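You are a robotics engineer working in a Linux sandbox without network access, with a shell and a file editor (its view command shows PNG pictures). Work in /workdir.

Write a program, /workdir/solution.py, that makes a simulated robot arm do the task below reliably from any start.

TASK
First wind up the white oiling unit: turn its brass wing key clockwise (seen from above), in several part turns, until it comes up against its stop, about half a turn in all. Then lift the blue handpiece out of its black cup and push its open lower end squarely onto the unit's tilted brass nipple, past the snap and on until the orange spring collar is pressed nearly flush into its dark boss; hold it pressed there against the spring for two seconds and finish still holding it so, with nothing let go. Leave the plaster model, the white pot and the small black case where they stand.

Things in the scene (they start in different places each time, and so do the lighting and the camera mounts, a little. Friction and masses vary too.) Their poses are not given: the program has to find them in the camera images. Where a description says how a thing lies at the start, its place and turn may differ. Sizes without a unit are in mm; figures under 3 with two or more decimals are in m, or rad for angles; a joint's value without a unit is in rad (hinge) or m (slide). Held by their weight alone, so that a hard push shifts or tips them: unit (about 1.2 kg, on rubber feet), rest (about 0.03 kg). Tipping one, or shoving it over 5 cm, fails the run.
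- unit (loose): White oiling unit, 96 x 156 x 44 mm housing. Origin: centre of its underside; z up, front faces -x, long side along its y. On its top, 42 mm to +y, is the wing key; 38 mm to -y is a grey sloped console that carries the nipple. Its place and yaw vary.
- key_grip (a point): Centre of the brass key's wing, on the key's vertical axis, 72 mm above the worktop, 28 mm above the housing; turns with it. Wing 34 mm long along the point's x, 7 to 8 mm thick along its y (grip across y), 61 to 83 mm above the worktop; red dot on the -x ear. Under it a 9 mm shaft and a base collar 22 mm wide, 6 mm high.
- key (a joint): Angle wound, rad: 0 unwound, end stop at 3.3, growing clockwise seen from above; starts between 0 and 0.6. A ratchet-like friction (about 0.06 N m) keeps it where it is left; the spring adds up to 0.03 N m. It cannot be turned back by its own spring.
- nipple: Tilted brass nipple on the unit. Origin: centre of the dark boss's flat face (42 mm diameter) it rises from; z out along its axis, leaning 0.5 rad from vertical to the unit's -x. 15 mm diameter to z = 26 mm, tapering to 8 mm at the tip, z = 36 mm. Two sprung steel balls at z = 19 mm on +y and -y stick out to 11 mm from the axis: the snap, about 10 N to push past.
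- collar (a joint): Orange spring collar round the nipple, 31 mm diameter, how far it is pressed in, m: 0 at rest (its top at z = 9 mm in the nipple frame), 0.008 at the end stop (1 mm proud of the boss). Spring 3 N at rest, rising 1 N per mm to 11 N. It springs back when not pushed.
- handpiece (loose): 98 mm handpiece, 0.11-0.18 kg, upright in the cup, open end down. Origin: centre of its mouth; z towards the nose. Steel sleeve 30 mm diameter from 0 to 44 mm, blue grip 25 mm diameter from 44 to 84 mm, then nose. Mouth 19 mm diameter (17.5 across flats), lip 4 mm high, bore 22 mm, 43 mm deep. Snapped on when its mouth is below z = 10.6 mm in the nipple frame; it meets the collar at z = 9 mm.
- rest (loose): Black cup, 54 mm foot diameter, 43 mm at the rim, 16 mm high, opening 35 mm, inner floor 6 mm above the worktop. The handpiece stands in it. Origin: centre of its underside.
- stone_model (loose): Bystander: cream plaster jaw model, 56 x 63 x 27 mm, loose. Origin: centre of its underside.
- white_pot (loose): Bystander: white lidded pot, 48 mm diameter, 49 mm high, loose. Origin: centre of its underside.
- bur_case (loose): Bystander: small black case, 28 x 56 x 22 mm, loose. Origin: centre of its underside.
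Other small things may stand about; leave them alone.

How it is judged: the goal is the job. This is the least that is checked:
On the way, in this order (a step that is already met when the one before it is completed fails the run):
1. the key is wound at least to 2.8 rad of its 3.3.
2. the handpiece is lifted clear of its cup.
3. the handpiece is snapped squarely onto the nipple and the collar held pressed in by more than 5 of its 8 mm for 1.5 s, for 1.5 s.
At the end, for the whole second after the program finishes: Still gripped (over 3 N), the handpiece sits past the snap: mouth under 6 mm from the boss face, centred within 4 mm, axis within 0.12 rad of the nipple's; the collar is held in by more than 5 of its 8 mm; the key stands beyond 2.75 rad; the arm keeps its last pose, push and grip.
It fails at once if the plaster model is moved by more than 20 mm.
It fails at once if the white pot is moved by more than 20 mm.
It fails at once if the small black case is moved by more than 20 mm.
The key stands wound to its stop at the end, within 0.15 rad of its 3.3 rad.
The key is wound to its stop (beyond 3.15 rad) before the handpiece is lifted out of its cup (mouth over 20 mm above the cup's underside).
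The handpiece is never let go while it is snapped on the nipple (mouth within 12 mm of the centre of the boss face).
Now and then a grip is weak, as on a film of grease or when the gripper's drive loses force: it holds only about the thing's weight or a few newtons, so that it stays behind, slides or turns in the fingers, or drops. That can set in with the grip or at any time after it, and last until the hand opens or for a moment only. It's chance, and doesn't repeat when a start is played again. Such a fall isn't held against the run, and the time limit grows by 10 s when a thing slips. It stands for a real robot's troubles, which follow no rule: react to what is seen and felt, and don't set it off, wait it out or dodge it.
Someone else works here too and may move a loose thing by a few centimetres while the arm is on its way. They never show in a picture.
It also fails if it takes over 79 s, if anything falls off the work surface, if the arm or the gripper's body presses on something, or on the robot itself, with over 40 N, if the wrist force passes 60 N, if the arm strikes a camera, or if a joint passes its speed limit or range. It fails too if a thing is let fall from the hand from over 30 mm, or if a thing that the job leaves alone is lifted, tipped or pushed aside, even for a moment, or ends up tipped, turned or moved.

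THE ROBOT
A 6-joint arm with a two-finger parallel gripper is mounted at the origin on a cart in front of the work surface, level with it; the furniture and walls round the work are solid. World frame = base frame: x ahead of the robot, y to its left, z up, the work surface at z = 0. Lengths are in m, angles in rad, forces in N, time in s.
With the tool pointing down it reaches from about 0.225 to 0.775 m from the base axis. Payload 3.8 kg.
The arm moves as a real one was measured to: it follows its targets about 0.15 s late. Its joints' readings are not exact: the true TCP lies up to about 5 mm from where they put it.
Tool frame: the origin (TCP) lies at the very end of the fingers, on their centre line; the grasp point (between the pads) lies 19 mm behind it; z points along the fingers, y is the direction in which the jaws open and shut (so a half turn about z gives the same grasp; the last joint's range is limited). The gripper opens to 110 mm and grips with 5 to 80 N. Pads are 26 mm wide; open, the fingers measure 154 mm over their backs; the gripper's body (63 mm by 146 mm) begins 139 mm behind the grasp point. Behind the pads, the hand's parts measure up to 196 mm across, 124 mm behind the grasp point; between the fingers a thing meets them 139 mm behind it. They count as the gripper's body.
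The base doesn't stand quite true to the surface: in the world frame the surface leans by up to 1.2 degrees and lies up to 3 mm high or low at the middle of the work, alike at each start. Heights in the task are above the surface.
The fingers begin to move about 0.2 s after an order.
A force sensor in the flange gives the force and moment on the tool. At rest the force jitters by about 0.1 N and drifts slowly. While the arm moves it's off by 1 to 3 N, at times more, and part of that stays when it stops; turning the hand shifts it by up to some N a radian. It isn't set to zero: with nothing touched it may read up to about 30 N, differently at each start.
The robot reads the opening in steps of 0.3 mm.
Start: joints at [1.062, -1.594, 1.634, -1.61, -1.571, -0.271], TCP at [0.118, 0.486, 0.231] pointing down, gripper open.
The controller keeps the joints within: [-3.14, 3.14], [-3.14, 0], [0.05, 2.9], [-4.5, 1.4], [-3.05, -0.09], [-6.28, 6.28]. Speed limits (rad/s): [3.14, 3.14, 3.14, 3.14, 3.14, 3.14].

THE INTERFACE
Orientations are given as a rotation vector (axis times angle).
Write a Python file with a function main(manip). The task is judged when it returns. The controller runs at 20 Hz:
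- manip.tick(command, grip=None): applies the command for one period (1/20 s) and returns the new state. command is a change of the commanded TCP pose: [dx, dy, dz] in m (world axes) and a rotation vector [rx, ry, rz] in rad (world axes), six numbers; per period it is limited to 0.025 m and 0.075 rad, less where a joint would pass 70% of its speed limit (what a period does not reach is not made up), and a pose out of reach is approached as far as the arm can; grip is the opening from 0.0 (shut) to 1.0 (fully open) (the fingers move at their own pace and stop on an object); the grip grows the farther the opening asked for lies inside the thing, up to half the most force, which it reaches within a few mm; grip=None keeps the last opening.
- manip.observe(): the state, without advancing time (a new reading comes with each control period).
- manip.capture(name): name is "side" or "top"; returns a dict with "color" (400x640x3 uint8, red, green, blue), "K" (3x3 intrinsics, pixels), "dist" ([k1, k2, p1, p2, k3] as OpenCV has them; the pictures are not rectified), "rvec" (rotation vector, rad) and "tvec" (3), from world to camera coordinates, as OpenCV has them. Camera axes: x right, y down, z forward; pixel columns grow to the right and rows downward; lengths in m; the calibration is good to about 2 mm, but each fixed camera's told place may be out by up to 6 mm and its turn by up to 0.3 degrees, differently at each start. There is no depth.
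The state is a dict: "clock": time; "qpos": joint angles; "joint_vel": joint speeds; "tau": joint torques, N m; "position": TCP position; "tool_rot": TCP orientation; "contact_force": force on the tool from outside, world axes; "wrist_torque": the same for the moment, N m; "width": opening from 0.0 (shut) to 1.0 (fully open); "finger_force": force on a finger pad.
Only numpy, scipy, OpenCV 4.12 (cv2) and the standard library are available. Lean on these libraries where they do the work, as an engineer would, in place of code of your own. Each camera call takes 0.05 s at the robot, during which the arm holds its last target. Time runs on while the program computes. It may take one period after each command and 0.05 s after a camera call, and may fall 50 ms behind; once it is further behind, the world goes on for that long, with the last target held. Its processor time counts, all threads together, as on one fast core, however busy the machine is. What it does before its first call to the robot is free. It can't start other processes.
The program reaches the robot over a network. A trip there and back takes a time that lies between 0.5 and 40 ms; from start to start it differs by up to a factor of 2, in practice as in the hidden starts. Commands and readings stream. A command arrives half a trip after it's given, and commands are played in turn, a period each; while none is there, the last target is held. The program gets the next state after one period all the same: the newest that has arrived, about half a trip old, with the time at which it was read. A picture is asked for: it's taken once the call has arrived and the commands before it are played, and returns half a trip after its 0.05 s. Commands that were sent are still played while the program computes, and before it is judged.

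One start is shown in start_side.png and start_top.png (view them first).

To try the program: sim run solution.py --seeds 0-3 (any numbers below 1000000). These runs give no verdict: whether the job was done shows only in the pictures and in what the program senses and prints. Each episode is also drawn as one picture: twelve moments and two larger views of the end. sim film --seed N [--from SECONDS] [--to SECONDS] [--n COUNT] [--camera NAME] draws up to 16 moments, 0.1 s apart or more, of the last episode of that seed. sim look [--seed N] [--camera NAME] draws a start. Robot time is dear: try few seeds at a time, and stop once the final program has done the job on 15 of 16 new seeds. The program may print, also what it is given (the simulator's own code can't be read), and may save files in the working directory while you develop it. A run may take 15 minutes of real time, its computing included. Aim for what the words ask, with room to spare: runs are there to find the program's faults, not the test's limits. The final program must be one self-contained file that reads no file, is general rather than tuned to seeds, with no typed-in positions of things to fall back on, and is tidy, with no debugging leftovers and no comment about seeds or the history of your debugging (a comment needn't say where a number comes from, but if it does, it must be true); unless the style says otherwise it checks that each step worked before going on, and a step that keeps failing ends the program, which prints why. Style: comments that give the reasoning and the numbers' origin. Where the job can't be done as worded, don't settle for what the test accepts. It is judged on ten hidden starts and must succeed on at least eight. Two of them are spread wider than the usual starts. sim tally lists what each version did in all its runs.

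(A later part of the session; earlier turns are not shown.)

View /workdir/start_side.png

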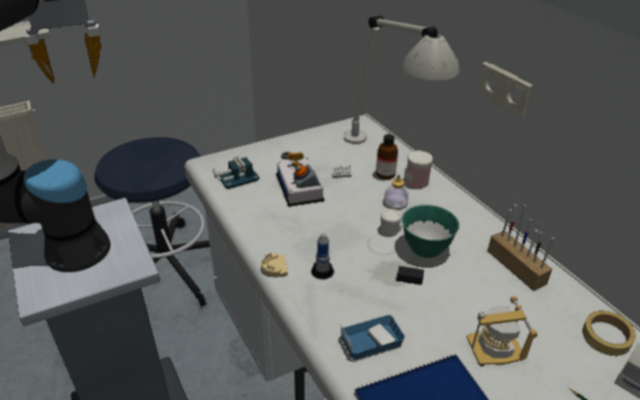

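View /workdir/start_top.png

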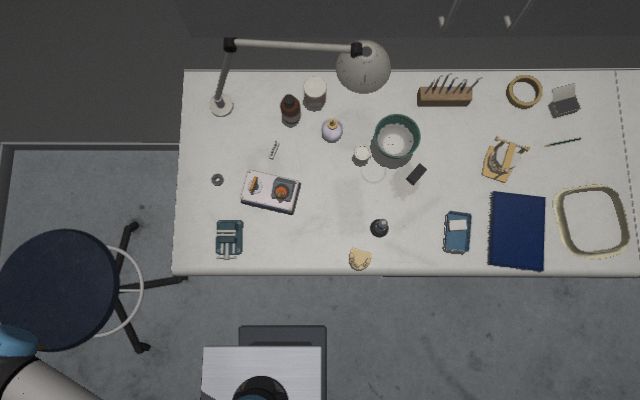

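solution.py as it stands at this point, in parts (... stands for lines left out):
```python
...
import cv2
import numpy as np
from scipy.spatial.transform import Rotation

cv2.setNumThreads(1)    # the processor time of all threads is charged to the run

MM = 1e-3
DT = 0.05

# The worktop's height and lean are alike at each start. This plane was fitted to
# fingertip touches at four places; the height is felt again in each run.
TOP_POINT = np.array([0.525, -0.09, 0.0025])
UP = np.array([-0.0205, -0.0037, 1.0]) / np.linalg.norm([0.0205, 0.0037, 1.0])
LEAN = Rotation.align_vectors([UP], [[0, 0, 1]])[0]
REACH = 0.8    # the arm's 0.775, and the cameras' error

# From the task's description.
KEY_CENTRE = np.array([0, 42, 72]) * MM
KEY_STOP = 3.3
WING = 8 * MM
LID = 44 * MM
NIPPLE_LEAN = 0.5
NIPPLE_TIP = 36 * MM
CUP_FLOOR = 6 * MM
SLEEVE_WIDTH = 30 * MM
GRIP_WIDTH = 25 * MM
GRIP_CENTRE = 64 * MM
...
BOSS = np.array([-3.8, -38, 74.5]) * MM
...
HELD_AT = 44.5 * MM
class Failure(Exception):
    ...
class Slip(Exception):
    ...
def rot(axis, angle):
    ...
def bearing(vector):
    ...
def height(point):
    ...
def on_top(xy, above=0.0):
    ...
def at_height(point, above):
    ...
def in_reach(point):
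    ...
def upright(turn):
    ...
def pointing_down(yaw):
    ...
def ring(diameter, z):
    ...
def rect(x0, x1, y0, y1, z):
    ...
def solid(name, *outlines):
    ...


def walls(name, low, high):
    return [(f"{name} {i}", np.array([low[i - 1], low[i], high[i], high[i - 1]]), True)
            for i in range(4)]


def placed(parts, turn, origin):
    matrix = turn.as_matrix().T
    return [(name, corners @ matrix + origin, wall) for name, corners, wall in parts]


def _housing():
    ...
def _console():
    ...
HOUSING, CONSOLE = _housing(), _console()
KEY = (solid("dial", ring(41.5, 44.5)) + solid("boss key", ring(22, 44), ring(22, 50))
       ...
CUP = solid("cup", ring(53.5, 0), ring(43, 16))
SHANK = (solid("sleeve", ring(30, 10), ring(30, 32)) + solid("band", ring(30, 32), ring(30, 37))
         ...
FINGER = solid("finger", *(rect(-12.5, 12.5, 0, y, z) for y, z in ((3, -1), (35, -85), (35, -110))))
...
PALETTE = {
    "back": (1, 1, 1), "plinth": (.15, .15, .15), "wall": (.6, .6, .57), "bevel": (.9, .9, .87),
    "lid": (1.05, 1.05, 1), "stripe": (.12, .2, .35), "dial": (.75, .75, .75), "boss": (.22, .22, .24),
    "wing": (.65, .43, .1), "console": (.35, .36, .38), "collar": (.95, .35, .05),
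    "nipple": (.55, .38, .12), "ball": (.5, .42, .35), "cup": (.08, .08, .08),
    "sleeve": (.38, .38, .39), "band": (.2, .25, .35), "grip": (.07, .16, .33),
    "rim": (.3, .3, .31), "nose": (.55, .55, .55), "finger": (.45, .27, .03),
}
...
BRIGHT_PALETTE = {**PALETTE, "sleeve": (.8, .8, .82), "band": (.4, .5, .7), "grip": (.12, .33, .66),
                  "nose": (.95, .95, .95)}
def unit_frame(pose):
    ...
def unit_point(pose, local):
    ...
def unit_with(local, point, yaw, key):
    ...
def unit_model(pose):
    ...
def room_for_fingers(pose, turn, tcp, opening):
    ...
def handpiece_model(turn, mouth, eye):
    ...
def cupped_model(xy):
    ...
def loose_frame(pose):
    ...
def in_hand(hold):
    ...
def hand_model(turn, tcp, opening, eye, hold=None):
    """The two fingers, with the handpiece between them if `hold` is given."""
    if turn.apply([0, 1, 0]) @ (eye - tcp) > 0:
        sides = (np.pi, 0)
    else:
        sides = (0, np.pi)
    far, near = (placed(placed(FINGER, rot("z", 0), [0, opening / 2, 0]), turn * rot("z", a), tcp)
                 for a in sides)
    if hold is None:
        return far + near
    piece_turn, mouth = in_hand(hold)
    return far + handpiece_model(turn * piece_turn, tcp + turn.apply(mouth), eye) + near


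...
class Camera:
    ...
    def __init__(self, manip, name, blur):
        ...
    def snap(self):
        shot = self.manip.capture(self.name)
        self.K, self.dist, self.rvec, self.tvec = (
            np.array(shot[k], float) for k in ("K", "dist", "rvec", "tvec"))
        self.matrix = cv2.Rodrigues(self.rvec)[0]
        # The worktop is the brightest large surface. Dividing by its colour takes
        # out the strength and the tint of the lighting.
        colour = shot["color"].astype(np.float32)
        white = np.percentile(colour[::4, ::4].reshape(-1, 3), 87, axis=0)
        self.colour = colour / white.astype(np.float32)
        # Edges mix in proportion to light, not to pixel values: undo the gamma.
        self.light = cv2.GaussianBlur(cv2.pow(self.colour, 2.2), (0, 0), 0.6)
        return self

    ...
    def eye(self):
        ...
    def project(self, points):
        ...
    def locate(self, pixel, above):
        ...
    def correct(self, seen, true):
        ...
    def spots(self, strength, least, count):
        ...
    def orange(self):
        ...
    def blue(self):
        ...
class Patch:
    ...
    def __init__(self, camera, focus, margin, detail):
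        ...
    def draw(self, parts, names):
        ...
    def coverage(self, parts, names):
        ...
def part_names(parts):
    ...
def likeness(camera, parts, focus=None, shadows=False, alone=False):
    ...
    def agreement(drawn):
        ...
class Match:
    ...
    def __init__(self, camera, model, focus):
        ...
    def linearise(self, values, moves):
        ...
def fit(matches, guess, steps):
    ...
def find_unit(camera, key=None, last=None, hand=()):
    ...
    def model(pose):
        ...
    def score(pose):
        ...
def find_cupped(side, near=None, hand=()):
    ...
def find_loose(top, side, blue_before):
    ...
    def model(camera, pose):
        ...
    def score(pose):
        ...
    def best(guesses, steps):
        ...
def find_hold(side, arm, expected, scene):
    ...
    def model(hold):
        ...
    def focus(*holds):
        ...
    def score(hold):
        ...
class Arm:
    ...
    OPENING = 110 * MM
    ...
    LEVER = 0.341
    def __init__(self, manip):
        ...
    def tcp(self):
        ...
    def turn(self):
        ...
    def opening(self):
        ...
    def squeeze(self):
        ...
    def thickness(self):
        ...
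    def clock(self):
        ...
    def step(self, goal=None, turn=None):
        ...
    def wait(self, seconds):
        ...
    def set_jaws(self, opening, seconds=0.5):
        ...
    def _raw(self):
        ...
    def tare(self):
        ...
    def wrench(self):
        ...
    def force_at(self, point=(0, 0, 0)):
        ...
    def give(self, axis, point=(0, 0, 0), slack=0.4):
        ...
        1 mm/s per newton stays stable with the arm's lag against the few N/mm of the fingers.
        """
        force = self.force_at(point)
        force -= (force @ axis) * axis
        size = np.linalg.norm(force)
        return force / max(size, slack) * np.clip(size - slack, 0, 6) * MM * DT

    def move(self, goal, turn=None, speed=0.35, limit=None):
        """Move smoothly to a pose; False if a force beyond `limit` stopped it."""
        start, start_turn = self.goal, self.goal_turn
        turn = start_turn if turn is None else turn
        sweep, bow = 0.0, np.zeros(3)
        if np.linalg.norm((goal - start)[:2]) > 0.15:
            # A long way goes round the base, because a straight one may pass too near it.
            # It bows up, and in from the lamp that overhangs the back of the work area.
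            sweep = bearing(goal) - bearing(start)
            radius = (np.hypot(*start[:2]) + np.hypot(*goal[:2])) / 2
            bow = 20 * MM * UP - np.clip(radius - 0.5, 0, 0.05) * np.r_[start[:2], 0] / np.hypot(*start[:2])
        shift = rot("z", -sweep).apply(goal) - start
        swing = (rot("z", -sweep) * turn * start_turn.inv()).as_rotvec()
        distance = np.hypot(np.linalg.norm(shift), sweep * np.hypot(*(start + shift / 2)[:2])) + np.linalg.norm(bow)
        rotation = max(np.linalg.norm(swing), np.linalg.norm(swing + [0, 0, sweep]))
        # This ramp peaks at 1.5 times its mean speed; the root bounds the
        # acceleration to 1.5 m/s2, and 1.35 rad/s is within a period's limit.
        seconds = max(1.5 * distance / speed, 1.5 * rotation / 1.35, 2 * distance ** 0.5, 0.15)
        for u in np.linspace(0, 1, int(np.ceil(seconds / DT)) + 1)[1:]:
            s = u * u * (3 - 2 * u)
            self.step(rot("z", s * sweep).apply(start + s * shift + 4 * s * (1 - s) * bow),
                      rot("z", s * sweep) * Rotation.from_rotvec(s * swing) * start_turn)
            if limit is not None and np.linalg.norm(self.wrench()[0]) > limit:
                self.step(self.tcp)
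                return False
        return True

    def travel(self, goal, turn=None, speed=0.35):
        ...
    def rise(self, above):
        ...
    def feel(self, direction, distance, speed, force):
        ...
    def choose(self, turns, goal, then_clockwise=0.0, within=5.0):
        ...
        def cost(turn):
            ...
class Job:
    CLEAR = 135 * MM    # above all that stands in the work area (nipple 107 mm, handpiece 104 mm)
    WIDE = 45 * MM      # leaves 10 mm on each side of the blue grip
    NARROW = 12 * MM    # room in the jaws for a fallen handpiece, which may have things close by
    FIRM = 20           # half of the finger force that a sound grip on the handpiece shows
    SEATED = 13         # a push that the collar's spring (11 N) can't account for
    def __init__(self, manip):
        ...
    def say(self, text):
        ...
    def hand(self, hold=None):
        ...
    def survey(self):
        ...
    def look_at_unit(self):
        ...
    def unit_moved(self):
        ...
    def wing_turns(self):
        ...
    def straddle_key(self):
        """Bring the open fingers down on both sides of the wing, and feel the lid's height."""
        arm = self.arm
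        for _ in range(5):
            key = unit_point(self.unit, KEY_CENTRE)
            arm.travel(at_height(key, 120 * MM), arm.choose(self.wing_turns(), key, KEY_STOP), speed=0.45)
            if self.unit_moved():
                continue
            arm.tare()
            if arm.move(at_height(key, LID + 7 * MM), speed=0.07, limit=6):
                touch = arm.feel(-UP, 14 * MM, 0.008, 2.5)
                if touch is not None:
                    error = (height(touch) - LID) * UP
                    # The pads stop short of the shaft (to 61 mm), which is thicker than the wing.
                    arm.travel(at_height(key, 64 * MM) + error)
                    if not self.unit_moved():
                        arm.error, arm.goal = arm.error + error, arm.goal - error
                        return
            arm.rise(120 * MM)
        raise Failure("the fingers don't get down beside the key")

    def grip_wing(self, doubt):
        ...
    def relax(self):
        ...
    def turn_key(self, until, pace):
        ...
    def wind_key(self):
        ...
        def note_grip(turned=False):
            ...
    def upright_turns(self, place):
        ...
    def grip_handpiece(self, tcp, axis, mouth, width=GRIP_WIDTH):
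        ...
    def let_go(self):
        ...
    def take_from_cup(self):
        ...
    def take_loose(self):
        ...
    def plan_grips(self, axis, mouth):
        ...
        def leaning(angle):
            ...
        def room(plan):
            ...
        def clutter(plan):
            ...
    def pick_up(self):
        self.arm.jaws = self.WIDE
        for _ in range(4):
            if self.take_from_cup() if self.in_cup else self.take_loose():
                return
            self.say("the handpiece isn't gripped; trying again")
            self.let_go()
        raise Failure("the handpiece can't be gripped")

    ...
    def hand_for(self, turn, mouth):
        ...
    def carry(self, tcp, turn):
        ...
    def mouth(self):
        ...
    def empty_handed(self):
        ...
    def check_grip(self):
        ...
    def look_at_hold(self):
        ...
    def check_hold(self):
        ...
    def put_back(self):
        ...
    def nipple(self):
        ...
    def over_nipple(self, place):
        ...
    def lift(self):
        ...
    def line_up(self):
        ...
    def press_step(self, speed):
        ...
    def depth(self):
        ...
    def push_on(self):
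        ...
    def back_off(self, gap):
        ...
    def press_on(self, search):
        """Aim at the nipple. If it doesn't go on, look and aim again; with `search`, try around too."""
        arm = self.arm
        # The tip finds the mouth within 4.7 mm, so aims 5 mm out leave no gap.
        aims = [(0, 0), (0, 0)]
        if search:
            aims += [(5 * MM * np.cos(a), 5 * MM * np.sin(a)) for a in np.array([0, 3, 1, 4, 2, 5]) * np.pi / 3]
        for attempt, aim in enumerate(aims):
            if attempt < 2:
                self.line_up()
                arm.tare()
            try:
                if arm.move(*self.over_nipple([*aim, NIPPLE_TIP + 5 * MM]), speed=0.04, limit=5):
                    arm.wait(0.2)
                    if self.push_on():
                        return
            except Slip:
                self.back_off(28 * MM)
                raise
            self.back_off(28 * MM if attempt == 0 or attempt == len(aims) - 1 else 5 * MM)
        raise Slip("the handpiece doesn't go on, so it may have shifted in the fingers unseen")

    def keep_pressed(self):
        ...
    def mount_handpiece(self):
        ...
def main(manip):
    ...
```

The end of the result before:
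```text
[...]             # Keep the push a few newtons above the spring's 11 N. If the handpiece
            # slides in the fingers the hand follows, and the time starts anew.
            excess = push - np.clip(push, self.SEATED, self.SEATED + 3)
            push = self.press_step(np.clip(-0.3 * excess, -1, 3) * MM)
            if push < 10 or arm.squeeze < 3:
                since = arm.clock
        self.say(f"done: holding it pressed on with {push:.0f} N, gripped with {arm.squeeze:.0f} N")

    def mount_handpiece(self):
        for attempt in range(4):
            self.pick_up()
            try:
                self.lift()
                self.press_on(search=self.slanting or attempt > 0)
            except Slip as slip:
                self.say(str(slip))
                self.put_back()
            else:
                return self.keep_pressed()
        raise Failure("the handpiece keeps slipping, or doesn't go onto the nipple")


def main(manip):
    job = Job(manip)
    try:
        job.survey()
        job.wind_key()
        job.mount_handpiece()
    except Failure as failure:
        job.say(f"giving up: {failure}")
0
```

```bash
cd /workdir; python3 - <<'E'
s=open('solution.py').read()
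def r(a,b,n=1):
    global s
    assert s.count(a)>=1,a
    s=s.replace(a,b)
r('''    def move(self, goal, turn=None, speed=0.35, limit=None):
        """Move smoothly to a pose; False if a force beyond `limit` stopped it."""
''','''    def move(self, goal, turn=None, speed=0.35, guarded=False):
        """Move smoothly to a pose. A guarded move stops at a contact, and returns False."""
        squeeze = self.squeeze
''')
r('''            if limit is not None and np.linalg.norm(self.wrench()[0]) > limit:
''','''            # The force reading is some newtons off in motion; the pads' own is not.
            if guarded and (np.linalg.norm(self.wrench()[0]) > 7 or (squeeze == 0 and self.squeeze > 1)):
''')
import re
s=re.sub(r"limit=\d","guarded=True",s)
r('''                touch = arm.feel(-UP, 14''','''                arm.wait(0.1)
                arm.tare()
                touch = arm.feel(-UP, 14''')
r('''        # The tip finds the mouth within 4.7 mm, so aims 5 mm out leave no gap.
        aims = [(0, 0), (0, 0)]
        if search:
''','''        aims = [(0, 0), (0, 0)]
        if search:
            # The tip finds the mouth within 4.7 mm, so six aims 5 mm out leave no gap.
''')
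r('''            if self.take_from_cup() if self.in_cup else self.take_loose():
''','''            take = self.take_from_cup if self.in_cup else self.take_loose
            if take():
''')
r('''def placed(parts''','''def placed(parts''')
r('''    if turn.apply([0, 1, 0]) @ (eye - tcp) > 0:
        sides = (np.pi, 0)
    else:
        sides = (0, np.pi)
    far, near = (placed(placed(FINGER, rot("z", 0), [0, opening / 2, 0]), turn * rot("z", a), tcp)
                 for a in sides)
''','''    sides = (np.pi, 0) if turn.apply([0, 1, 0]) @ (eye - tcp) > 0 else (0, np.pi)
    far, near = (placed(FINGER, side, tcp + side.apply([0, opening / 2, 0]))
                 for side in (turn * rot("z", half) for half in sides))
''')
r("# Edges mix in proportion to light, not to pixel values: undo the gamma.","# With the gamma undone, fitted sizes come out as the task gives them.")
r('''# The worktop's height and lean are alike at each start. This plane was fitted to
# fingertip touches at four places; the height is felt again in each run.''','''# The worktop's height and lean are alike at each start. This plane comes from
# fingertip touches at four places; the height is felt again in each run.''')
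open('solution.py','w').write(s)
E
sed -n 345,420p solution.py | head -0; sim run solution.py --seeds 100-103
```

```bash
cd /workdir; sed -n '/^class Arm/,/^    def take_from_cup/p' solution.py
```

```text
seed 100: ran (42.78 s, 2.41 s of it while the program computed)
  peaks (forces smoothed over 0.04 s; joint_speed as a share of its limit): {'wrist_N': 18.7, 'joint_speed': 0.28}
  printed:
      0.0 s  unit at [ 0.462 -0.074 -0.319  0.581], handpiece at [ 0.416 -0.326]
     11.6 s  part turn 1: turned at 1.18 rad
     16.0 s  part turn 2: turned at 2.42 rad
     20.8 s  part turn 3: stopped at 3.31 rad
     29.0 s  the handpiece is lifted
     41.5 s  done: holding it pressed on with 13 N, gripped with 40 N
seed 101: ran (44.17 s, 1.72 s of it while the program computed)
  peaks (forces smoothed over 0.04 s; joint_speed as a share of its limit): {'wrist_N': 17.48, 'joint_speed': 0.33}
  printed:
      0.0 s  unit at [ 0.557 -0.118  0.065  0.214], handpiece at [ 0.526 -0.34 ]
     13.0 s  part turn 1: turned at 0.81 rad
     17.4 s  part turn 2: turned at 2.06 rad
     22.6 s  part turn 3: stopped at 3.32 rad
     30.6 s  the handpiece is lifted
     42.9 s  done: holding it pressed on with 15 N, gripped with 43 N
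seed 102: ran (45.77 s, 2.96 s of it while the program computed)
  peaks (forces smoothed over 0.04 s; joint_speed as a share of its limit): {'wrist_N': 17.66, 'joint_speed': 0.28}; upsets: ['unit was moved 26 mm at 2.8 s']
  printed:
      0.0 s  unit at [ 0.515 -0.174  0.212  0.275], handpiece at [ 0.409 -0.422]
      3.7 s  the unit has moved to [ 0.491 -0.166  0.21   0.275]
     14.3 s  part turn 1: turned at 0.87 rad
     18.6 s  part turn 2: turned at 2.12 rad
     23.8 s  part turn 3: stopped at 3.31 rad
     32.1 s  the handpiece is lifted
     44.5 s  done: holding it pressed on with 14 N, gripped with 40 N
seed 103: ran (45.55 s, 2.17 s of it while the program computed)
  peaks (forces smoothed over 0.04 s; joint_speed as a share of its limit): {'wrist_N': 17.26, 'joint_speed': 0.32}; upsets: ['unit was moved 18 mm at 2.5 s']
  printed:
      0.0 s  unit at [ 0.535 -0.094 -0.293  0.101], handpiece at [ 0.554 -0.43 ]
      3.4 s  the unit has moved to [ 0.535 -0.112 -0.287  0.101]
     12.5 s  part turn 1: turned at 0.68 rad
     17.2 s  part turn 2: turned at 1.93 rad
     22.6 s  part turn 3: stopped at 3.32 rad
     31.2 s  the handpiece is lifted
     44.2 s  done: holding it pressed on with 13 N, gripped with 40 N
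seed 100 drawn, picture: /workdir/pics/film_52_100.png
seed 101 drawn, picture: /workdir/pics/film_52_101.png
seed 102 drawn, picture: /workdir/pics/film_52_102.png
seed 103 drawn, picture: /workdir/pics/film_52_103.png
4 run
```

```text
class Arm:
    """Keeps the commanded pose and gives forces relative to the last tare."""

    OPENING = 110 * MM
    # The moment is read about a point this far behind the TCP (from touching the
    # worktop). Divided by this lever it gives sideways force five times more
    # quietly than the force reading does.
    LEVER = 0.341

    def __init__(self, manip):
        self.manip = manip
        self.state = manip.observe()
        self.error = np.zeros(3)    # reading minus true TCP, as far as it has been felt
        self.goal, self.goal_turn = self.tcp, self.turn
        self.jaws = self.OPENING
        self.zero = np.zeros((2, 3))

    @property
    def tcp(self):
        return self.state["position"] - self.error

    @property
    def turn(self):
        return Rotation.from_rotvec(self.state["tool_rot"])

    @property
    def opening(self):
        return self.state["width"] * self.OPENING

    @property
    def squeeze(self):
        return self.state["finger_force"]

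    @property
    def thickness(self):
        """Of the thing held: the soft pads were measured to give 1 mm of opening to 7 N."""
        return self.opening + self.squeeze / 7 * MM

    @property
    def clock(self):
        return self.state["clock"]

    def step(self, goal=None, turn=None):
        goal = self.goal if goal is None else np.array(goal)
        turn = self.goal_turn if turn is None else turn
        change = np.r_[goal - self.goal, (turn * self.goal_turn.inv()).as_rotvec()]
        self.state = self.manip.tick(change, float(np.clip(self.jaws / self.OPENING, 0, 1)))
        self.goal, self.goal_turn = goal, turn

    def wait(self, seconds):
        for _ in range(round(seconds / DT)):
            self.step()

    def set_jaws(self, opening, seconds=0.5):
        self.jaws = opening
        self.wait(seconds)

    def _raw(self):
        return self.turn.inv().apply([self.state["contact_force"], self.state["wrist_torque"]])

    def tare(self):
        """The sensor's offset turns with the hand, so it is kept in the tool frame."""
        readings = []
        for _ in range(4):
            self.step()
            readings.append(self._raw())
        self.zero = np.mean(readings, axis=0)

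    def wrench(self):
        return self.turn.apply(self._raw() - self.zero)

    def force_at(self, point=(0, 0, 0)):
        """The force that acts at a point of the tool frame; across the lever it is got from the moment."""
        force, moment = self.wrench()
        lever = self.turn.apply(np.add(point, [0, 0, self.LEVER]))
        return (np.cross(moment, lever) + (force @ lever) * lever) / (lever @ lever)

    def give(self, axis, point=(0, 0, 0), slack=0.4):
        """One period's step that lets off the force across `axis`, beyond `slack` newtons.

        1 mm/s per newton stays stable with the arm's lag against the few N/mm of the fingers.
        """
        force = self.force_at(point)
        force -= (force @ axis) * axis
        size = np.linalg.norm(force)
        return force / max(size, slack) * np.clip(size - slack, 0, 6) * MM * DT

    def move(self, goal, turn=None, speed=0.35, guarded=False):
        """Move smoothly to a pose. A guarded move stops at a contact, and returns False."""
        squeeze = self.squeeze
        start, start_turn = self.goal, self.goal_turn
        turn = start_turn if turn is None else turn
        sweep, bow = 0.0, np.zeros(3)
        if np.linalg.norm((goal - start)[:2]) > 0.15:
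            # A long way goes round the base, because a straight one may pass too near it.
            # It bows up, and in from the lamp that overhangs the back of the work area.
            sweep = bearing(goal) - bearing(start)
            radius = (np.hypot(*start[:2]) + np.hypot(*goal[:2])) / 2
            bow = 20 * MM * UP - np.clip(radius - 0.5, 0, 0.05) * np.r_[start[:2], 0] / np.hypot(*start[:2])
        shift = rot("z", -sweep).apply(goal) - start
        swing = (rot("z", -sweep) * turn * start_turn.inv()).as_rotvec()
        distance = np.hypot(np.linalg.norm(shift), sweep * np.hypot(*(start + shift / 2)[:2])) + np.linalg.norm(bow)
        rotation = max(np.linalg.norm(swing), np.linalg.norm(swing + [0, 0, sweep]))
        # This ramp peaks at 1.5 times its mean speed; the root bounds the
        # acceleration to 1.5 m/s2, and 1.35 rad/s is within a period's limit.
        seconds = max(1.5 * distance / speed, 1.5 * rotation / 1.35, 2 * distance ** 0.5, 0.15)
        for u in np.linspace(0, 1, int(np.ceil(seconds / DT)) + 1)[1:]:
            s = u * u * (3 - 2 * u)
            self.step(rot("z", s * sweep).apply(start + s * shift + 4 * s * (1 - s) * bow),
                      rot("z", s * sweep) * Rotation.from_rotvec(s * swing) * start_turn)
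            # The force reading is some newtons off in motion; the pads' own is not.
            if guarded and (np.linalg.norm(self.wrench()[0]) > 7 or (squeeze == 0 and self.squeeze > 1)):
                self.step(self.tcp)
                return False
        return True

    def travel(self, goal, turn=None, speed=0.35):
        """Move through free space and come to rest there."""
        turn = self.goal_turn if turn is None else turn
        far = np.linalg.norm(goal - self.goal) > 0.1 or (turn * self.goal_turn.inv()).magnitude() > 0.3
        for _ in range(3):
            self.move(goal, turn, speed)
            for _ in range(2):
                self.wait(0.3)
                if np.linalg.norm(self.tcp - goal) < 1.5 * MM and (self.turn * turn.inv()).magnitude() < 0.01:
                    return
            if not far:
                self.step(self.tcp, self.turn)
                raise Failure(f"something is in the way at {np.round(goal, 3)}")
            # On a long move the controller drops what a joint can't follow: take up its real pose.
            self.goal, self.goal_turn = self.tcp, self.turn
        raise Failure(f"the arm can't reach {np.round(goal, 3)}")

    def rise(self, above):
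        if height(self.goal) < above:
            self.move(at_height(self.goal, above))

    def feel(self, direction, distance, speed, force):
        """Creep along `direction` until something pushes back; the TCP at first touch, or None."""
        # Five more periods let the lagging arm finish the way.
        steps = int(np.ceil(distance / speed / DT))
        for i in range(steps + 5):
            self.step(self.goal + direction * speed * DT * (i < steps))
            push = -self.wrench()[0] @ direction
            if push > force:
                # Arm and contact together give about 1 mm to 11 N.
                touch = self.tcp - direction * push / 11 * MM
                self.step(touch)
                return touch
        return None

    def choose(self, turns, goal, then_clockwise=0.0, within=5.0):
        """Of equivalent hand turns the nearest that keeps the last joint `within` of zero."""
        sweep = bearing(goal) - bearing(self.goal)

        def cost(turn):
            swing = (rot("z", -sweep) * turn * self.goal_turn.inv()).as_rotvec()
            last_joint = self.state["qpos"][5] - swing[2] + then_clockwise
            return (np.linalg.norm(swing) + np.linalg.norm(swing + [0, 0, sweep])
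                    + 20 * max(0, abs(last_joint) - within))
        return min(turns, key=cost)


# ---------------------------------------------------------------------------
# The job.

class Job:
    CLEAR = 135 * MM    # above all that stands in the work area (nipple 107 mm, handpiece 104 mm)
    WIDE = 45 * MM      # leaves 10 mm on each side of the blue grip
    NARROW = 12 * MM    # room in the jaws for a fallen handpiece, which may have things close by
    FIRM = 20           # half of the finger force that a sound grip on the handpiece shows
    SEATED = 13         # a push that the collar's spring (11 N) can't account for

    def __init__(self, manip):
        self.arm = Arm(manip)
        self.top, self.side = Camera(manip, "top", 0.65), Camera(manip, "side", 1.1)
        self.unit = None    # (x, y, yaw, key angle)
        self.cup = None     # (x, y)
        self.in_cup = True  # as far as is known, the handpiece's place is its cup
        self.hold = None    # how the handpiece sits in the fingers, see in_hand()
        self.home = None    # its turn and mouth where it was last picked up
        self.slanting = False    # it was gripped across its axis, not along it
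        self.blue_before = self.worktop_before = None    # from the first pictures
        # A little nearer to the work than the start, the arm still hides none of it.
        self.aside = rot("z", -0.6).apply(self.arm.goal)

    def say(self, text):
        print(f"{self.arm.clock:5.1f} s  {text}")

    def hand(self, hold=None):
        return hand_model(self.arm.turn, self.arm.tcp, self.arm.opening, self.side.eye, hold)

    def survey(self):
        """Look with both cameras while the arm is out of the way, and make them agree."""
        self.arm.jaws = 44 * MM
        above = find_unit(self.top.snap())
        aside = find_unit(self.side.snap(), above[3], above)
        # The side camera's slanting view magnifies its error, so it counts less.
        self.unit = 0.65 * above + 0.35 * aside
        for camera, seen in ((self.top, above), (self.side, aside)):
            camera.correct(unit_point(seen, KEY_CENTRE), unit_point(self.unit, KEY_CENTRE))
        self.blue_before, self.worktop_before = (self.top.blue(), self.side.blue()), self.top.colour
        self.cup = find_cupped(self.side)
        if self.cup is None:
            raise Failure("the handpiece isn't seen in its cup")
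        self.say(f"unit at {self.unit.round(3)}, handpiece at {self.cup.round(3)}")

    def look_at_unit(self):
        """The unit's pose from the side; from above, the arm hides the work."""
        try:
            return find_unit(self.side.snap(), self.unit[3], self.unit, self.hand(self.hold))
        except Failure as failure:
            self.say(f"{failure}; going on by touch from its last known pose")
            return self.unit

    def unit_moved(self):
        """Look again, and follow the unit if someone has moved it."""
        seen = self.look_at_unit()
        if np.linalg.norm(seen[:2] - self.unit[:2]) < 3 * MM and abs(seen[2] - self.unit[2]) < 0.04:
            return False
        self.unit = seen
        self.say(f"the unit has moved to {seen.round(3)}")
        return True

    # --- the key

    def wing_turns(self):
        return [pointing_down(self.unit[2] - self.unit[3] + half) for half in (0, np.pi)]

    def straddle_key(self):
        """Bring the open fingers down on both sides of the wing, and feel the lid's height."""
        arm = self.arm
        for _ in range(5):
            key = unit_point(self.unit, KEY_CENTRE)
            arm.travel(at_height(key, 120 * MM), arm.choose(self.wing_turns(), key, KEY_STOP), speed=0.45)
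            if self.unit_moved():
                continue
            arm.tare()
            if arm.move(at_height(key, LID + 7 * MM), speed=0.07, guarded=True):
                arm.wait(0.1)
                arm.tare()
                touch = arm.feel(-UP, 14 * MM, 0.008, 2.5)
                if touch is not None:
                    error = (height(touch) - LID) * UP
                    # The pads stop short of the shaft (to 61 mm), which is thicker than the wing.
                    arm.travel(at_height(key, 64 * MM) + error)
                    if not self.unit_moved():
                        arm.error, arm.goal = arm.error + error, arm.goal - error
                        return
            arm.rise(120 * MM)
        raise Failure("the fingers don't get down beside the key")

    def grip_wing(self, doubt):
        """Close on the wing, which may be up to `doubt` off centre, without pushing the unit."""
        arm = self.arm
        across = arm.goal_turn.apply([0, 1, 0])
        arm.set_jaws(WING + 2 * doubt, 0.25)
        arm.tare()
        for _ in range(int(2 * doubt / (0.7 * MM)) + 6):
            arm.jaws = max(arm.jaws - 0.7 * MM, WING - 0.5 * MM)
            arm.step()
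            push = arm.force_at() @ across
            if abs(push) > 0.8:
                # One pad has touched; the opening left tells how far off centre the wing is.
                arm.move(arm.goal + np.sign(push) * max(arm.opening - WING, 0) / 2 * across)
                break
        arm.set_jaws(WING - 3 * MM, 0.3)
        self.relax()

    def relax(self):
        """Let the gripped key pull the hand to where no sideways force is left."""
        for i in range(20):
            step = self.arm.give(UP)
            self.arm.step(self.arm.goal + step)
            if i >= 3 and np.linalg.norm(step) < 0.02 * MM:
                break

    def turn_key(self, until, pace):
        """Turn the gripped key clockwise; tells whether it 'turned', 'stopped' or 'slipped'."""
        arm = self.arm
        start, first, closed = arm.turn, self.unit[3], arm.thickness
        ordered, speed, outcome, late, drag = first, 0.0, "turned", 0, []
        while late < 5:
            # The last 0.15 rad before the expected stop are crept, to meet it softly.
            speed = min(speed + 0.15, pace, max(0.2, 3 * (KEY_STOP - 0.15 - ordered)),
                        4 * (until - ordered) + 0.1)
            advance = max(0.0, min(speed * DT, until - ordered))
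            ordered += advance
            late += advance == 0
            arm.step(arm.goal + arm.give(UP), Rotation.from_rotvec(-advance * UP) * arm.goal_turn)
            turned = -(arm.turn * start.inv()).as_rotvec() @ UP
            # The stop shows as a jump above the drag of friction and spring (about
            # 0.09 N m) and above the sensor's error, which drifts as the hand turns.
            drag.append(arm.wrench()[1] @ UP)
            jump = drag[-1] - (np.median(drag[-11:]) if len(drag) > 8 else 0.15)
            if jump > (0.1 if first + turned > KEY_STOP - 0.12 else 0.2):
                outcome = "stopped"
                break
            if arm.thickness > closed + 2 * MM:    # the wing is prising a weak grip open
                outcome = "slipped"
                break
        if outcome != "turned":
            arm.step(turn=arm.turn)
        # A wing lagging by an angle opens the 26 mm pads by 26 mm times that angle.
        self.unit[3] = first + turned - max(0.0, arm.thickness - closed) / (26 * MM)
        return outcome

    def wind_key(self):
        """Wind in part turns, and find the key's axis from where each grip centres the hand."""
        arm = self.arm
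        self.straddle_key()
        # A relaxed grip has the axis midway between the pads. Grips at different
        # headings, in a Kalman filter, fix it in both directions.
        axis, spread = arm.goal[:2].copy(), np.eye(2) * (5 * MM) ** 2

        def note_grip(turned=False):
            nonlocal axis, spread
            across = arm.turn.apply([0, 1, 0])[:2]
            spread = spread + np.eye(2) * (0.2 * MM) ** 2
            gain = spread @ across / (across @ spread @ across + (0.4 * MM) ** 2)
            surprise = across @ (arm.tcp[:2] - axis)
            axis = axis + gain * surprise
            # The farther off the hand was, the more it may have nudged the unit.
            spread = spread - np.outer(gain, across @ spread) + np.eye(2) * (0.2 * surprise) ** 2 * turned

        for stroke in range(7):
            across = arm.goal_turn.apply([0, 1, 0])[:2]
            self.grip_wing(2.2 * np.sqrt(across @ spread @ across) + 1.5 * MM)
            if not WING - 2 * MM < arm.thickness < WING + 4 * MM:
                self.say("the wing isn't flat between the pads; looking again")
                arm.set_jaws(44 * MM)
                arm.rise(120 * MM)
                self.straddle_key()
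                axis, spread = arm.goal[:2].copy(), np.eye(2) * (5 * MM) ** 2
                continue
            note_grip()
            # Until the hand is centred along the wing too, it has to follow the key round: go slowly.
            span, pace = (0.6, 0.45) if np.trace(spread) > (3 * MM) ** 2 else (1.25, 0.9)
            until = self.unit[3] + span
            outcome = self.turn_key(until if until < KEY_STOP - 0.3 else KEY_STOP + 0.25, pace)
            self.say(f"part turn {stroke + 1}: {outcome} at {self.unit[3]:.2f} rad")
            if outcome != "slipped":
                self.relax()
                note_grip(turned=True)
            arm.set_jaws(WING + 12 * MM, 0.35)
            if outcome == "stopped" and self.unit[3] > KEY_STOP - 0.12:
                break
            arm.move(at_height(np.r_[axis, arm.goal[2]], 64 * MM), arm.choose(self.wing_turns(), arm.goal))
        else:
            raise Failure("the key doesn't come up against its stop")

        # The felt axis is free of camera error: correct the cameras by it.
        felt = at_height(np.r_[axis, arm.goal[2]], KEY_CENTRE[2])
        arm.jaws = 50 * MM
        arm.travel(at_height(arm.goal, self.CLEAR))
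        seen = self.look_at_unit()
        self.cup = self.cup + (felt - unit_point(seen, KEY_CENTRE))[:2]
        for camera in (self.top, self.side):
            camera.correct(unit_point(seen, KEY_CENTRE), felt)
        self.unit = unit_with(KEY_CENTRE, felt, (seen[2] + self.unit[2]) / 2, self.unit[3])

    # --- picking up the handpiece

    def upright_turns(self, place):
        """Jaws along the side camera's line of sight: they centre where it is least sure."""
        sight = place - self.side.eye
        return [pointing_down(bearing(sight) + half) for half in (-np.pi / 2, np.pi / 2)]

    def grip_handpiece(self, tcp, axis, mouth, width=GRIP_WIDTH):
        """Grip the handpiece at `tcp`, where it is `width` thick. Lengthwise, start 3 mm short of there."""
        arm = self.arm
        forward = arm.goal_turn.apply([0, 0, 1])
        lengthwise = forward @ axis < -0.99
        # Close slowly, so that the handpiece is eased to the middle, not knocked over.
        for opening in np.arange(arm.jaws, width + 1.5 * MM, -1.5 * MM):
            arm.set_jaws(opening, DT)
        arm.set_jaws(width + 1.5 * MM, 0.15)
        if lengthwise:
            # The nearly shut fingertips find the shoulder, and so the exact depth.
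            arm.tare()
            touch = arm.feel(forward, 7 * MM, 0.006, 1.5)
            if touch is None:
                return False
            arm.step(touch - forward * 0.5 * MM)
            mouth, tcp = mouth + arm.goal - tcp, arm.goal
        for _ in range(3):
            # 8 mm inside the handpiece gives the full 40 N.
            arm.set_jaws(width - 8 * MM, 0.55)
            if abs(arm.thickness - width) > 4 * MM:
                return False
            if arm.squeeze > self.FIRM:
                break
            self.say("the grip is weak; gripping afresh")
            arm.set_jaws(width + 10 * MM)
        else:
            return False
        along, held = arm.goal_turn.inv().apply([axis, mouth + axis * HELD_AT - tcp])
        self.hold = np.array([held[0], held[2], np.arctan2(-along[0], -along[2])])
        self.slanting = not lengthwise
        self.home = arm.goal_turn * in_hand(self.hold)[0], mouth
        return True

    def let_go(self):
        """Open the fingers and back away from whatever is between them."""
        arm = self.arm
        arm.set_jaws(self.WIDE if self.in_cup else SLEEVE_WIDTH + self.NARROW - 4 * MM)
        self.hold = None
        if height(arm.goal) < self.CLEAR:
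            arm.move(arm.goal - arm.goal_turn.apply([0, 0, 70 * MM]), speed=0.2)
            arm.rise(self.CLEAR)

    def take_from_cup(self):
```

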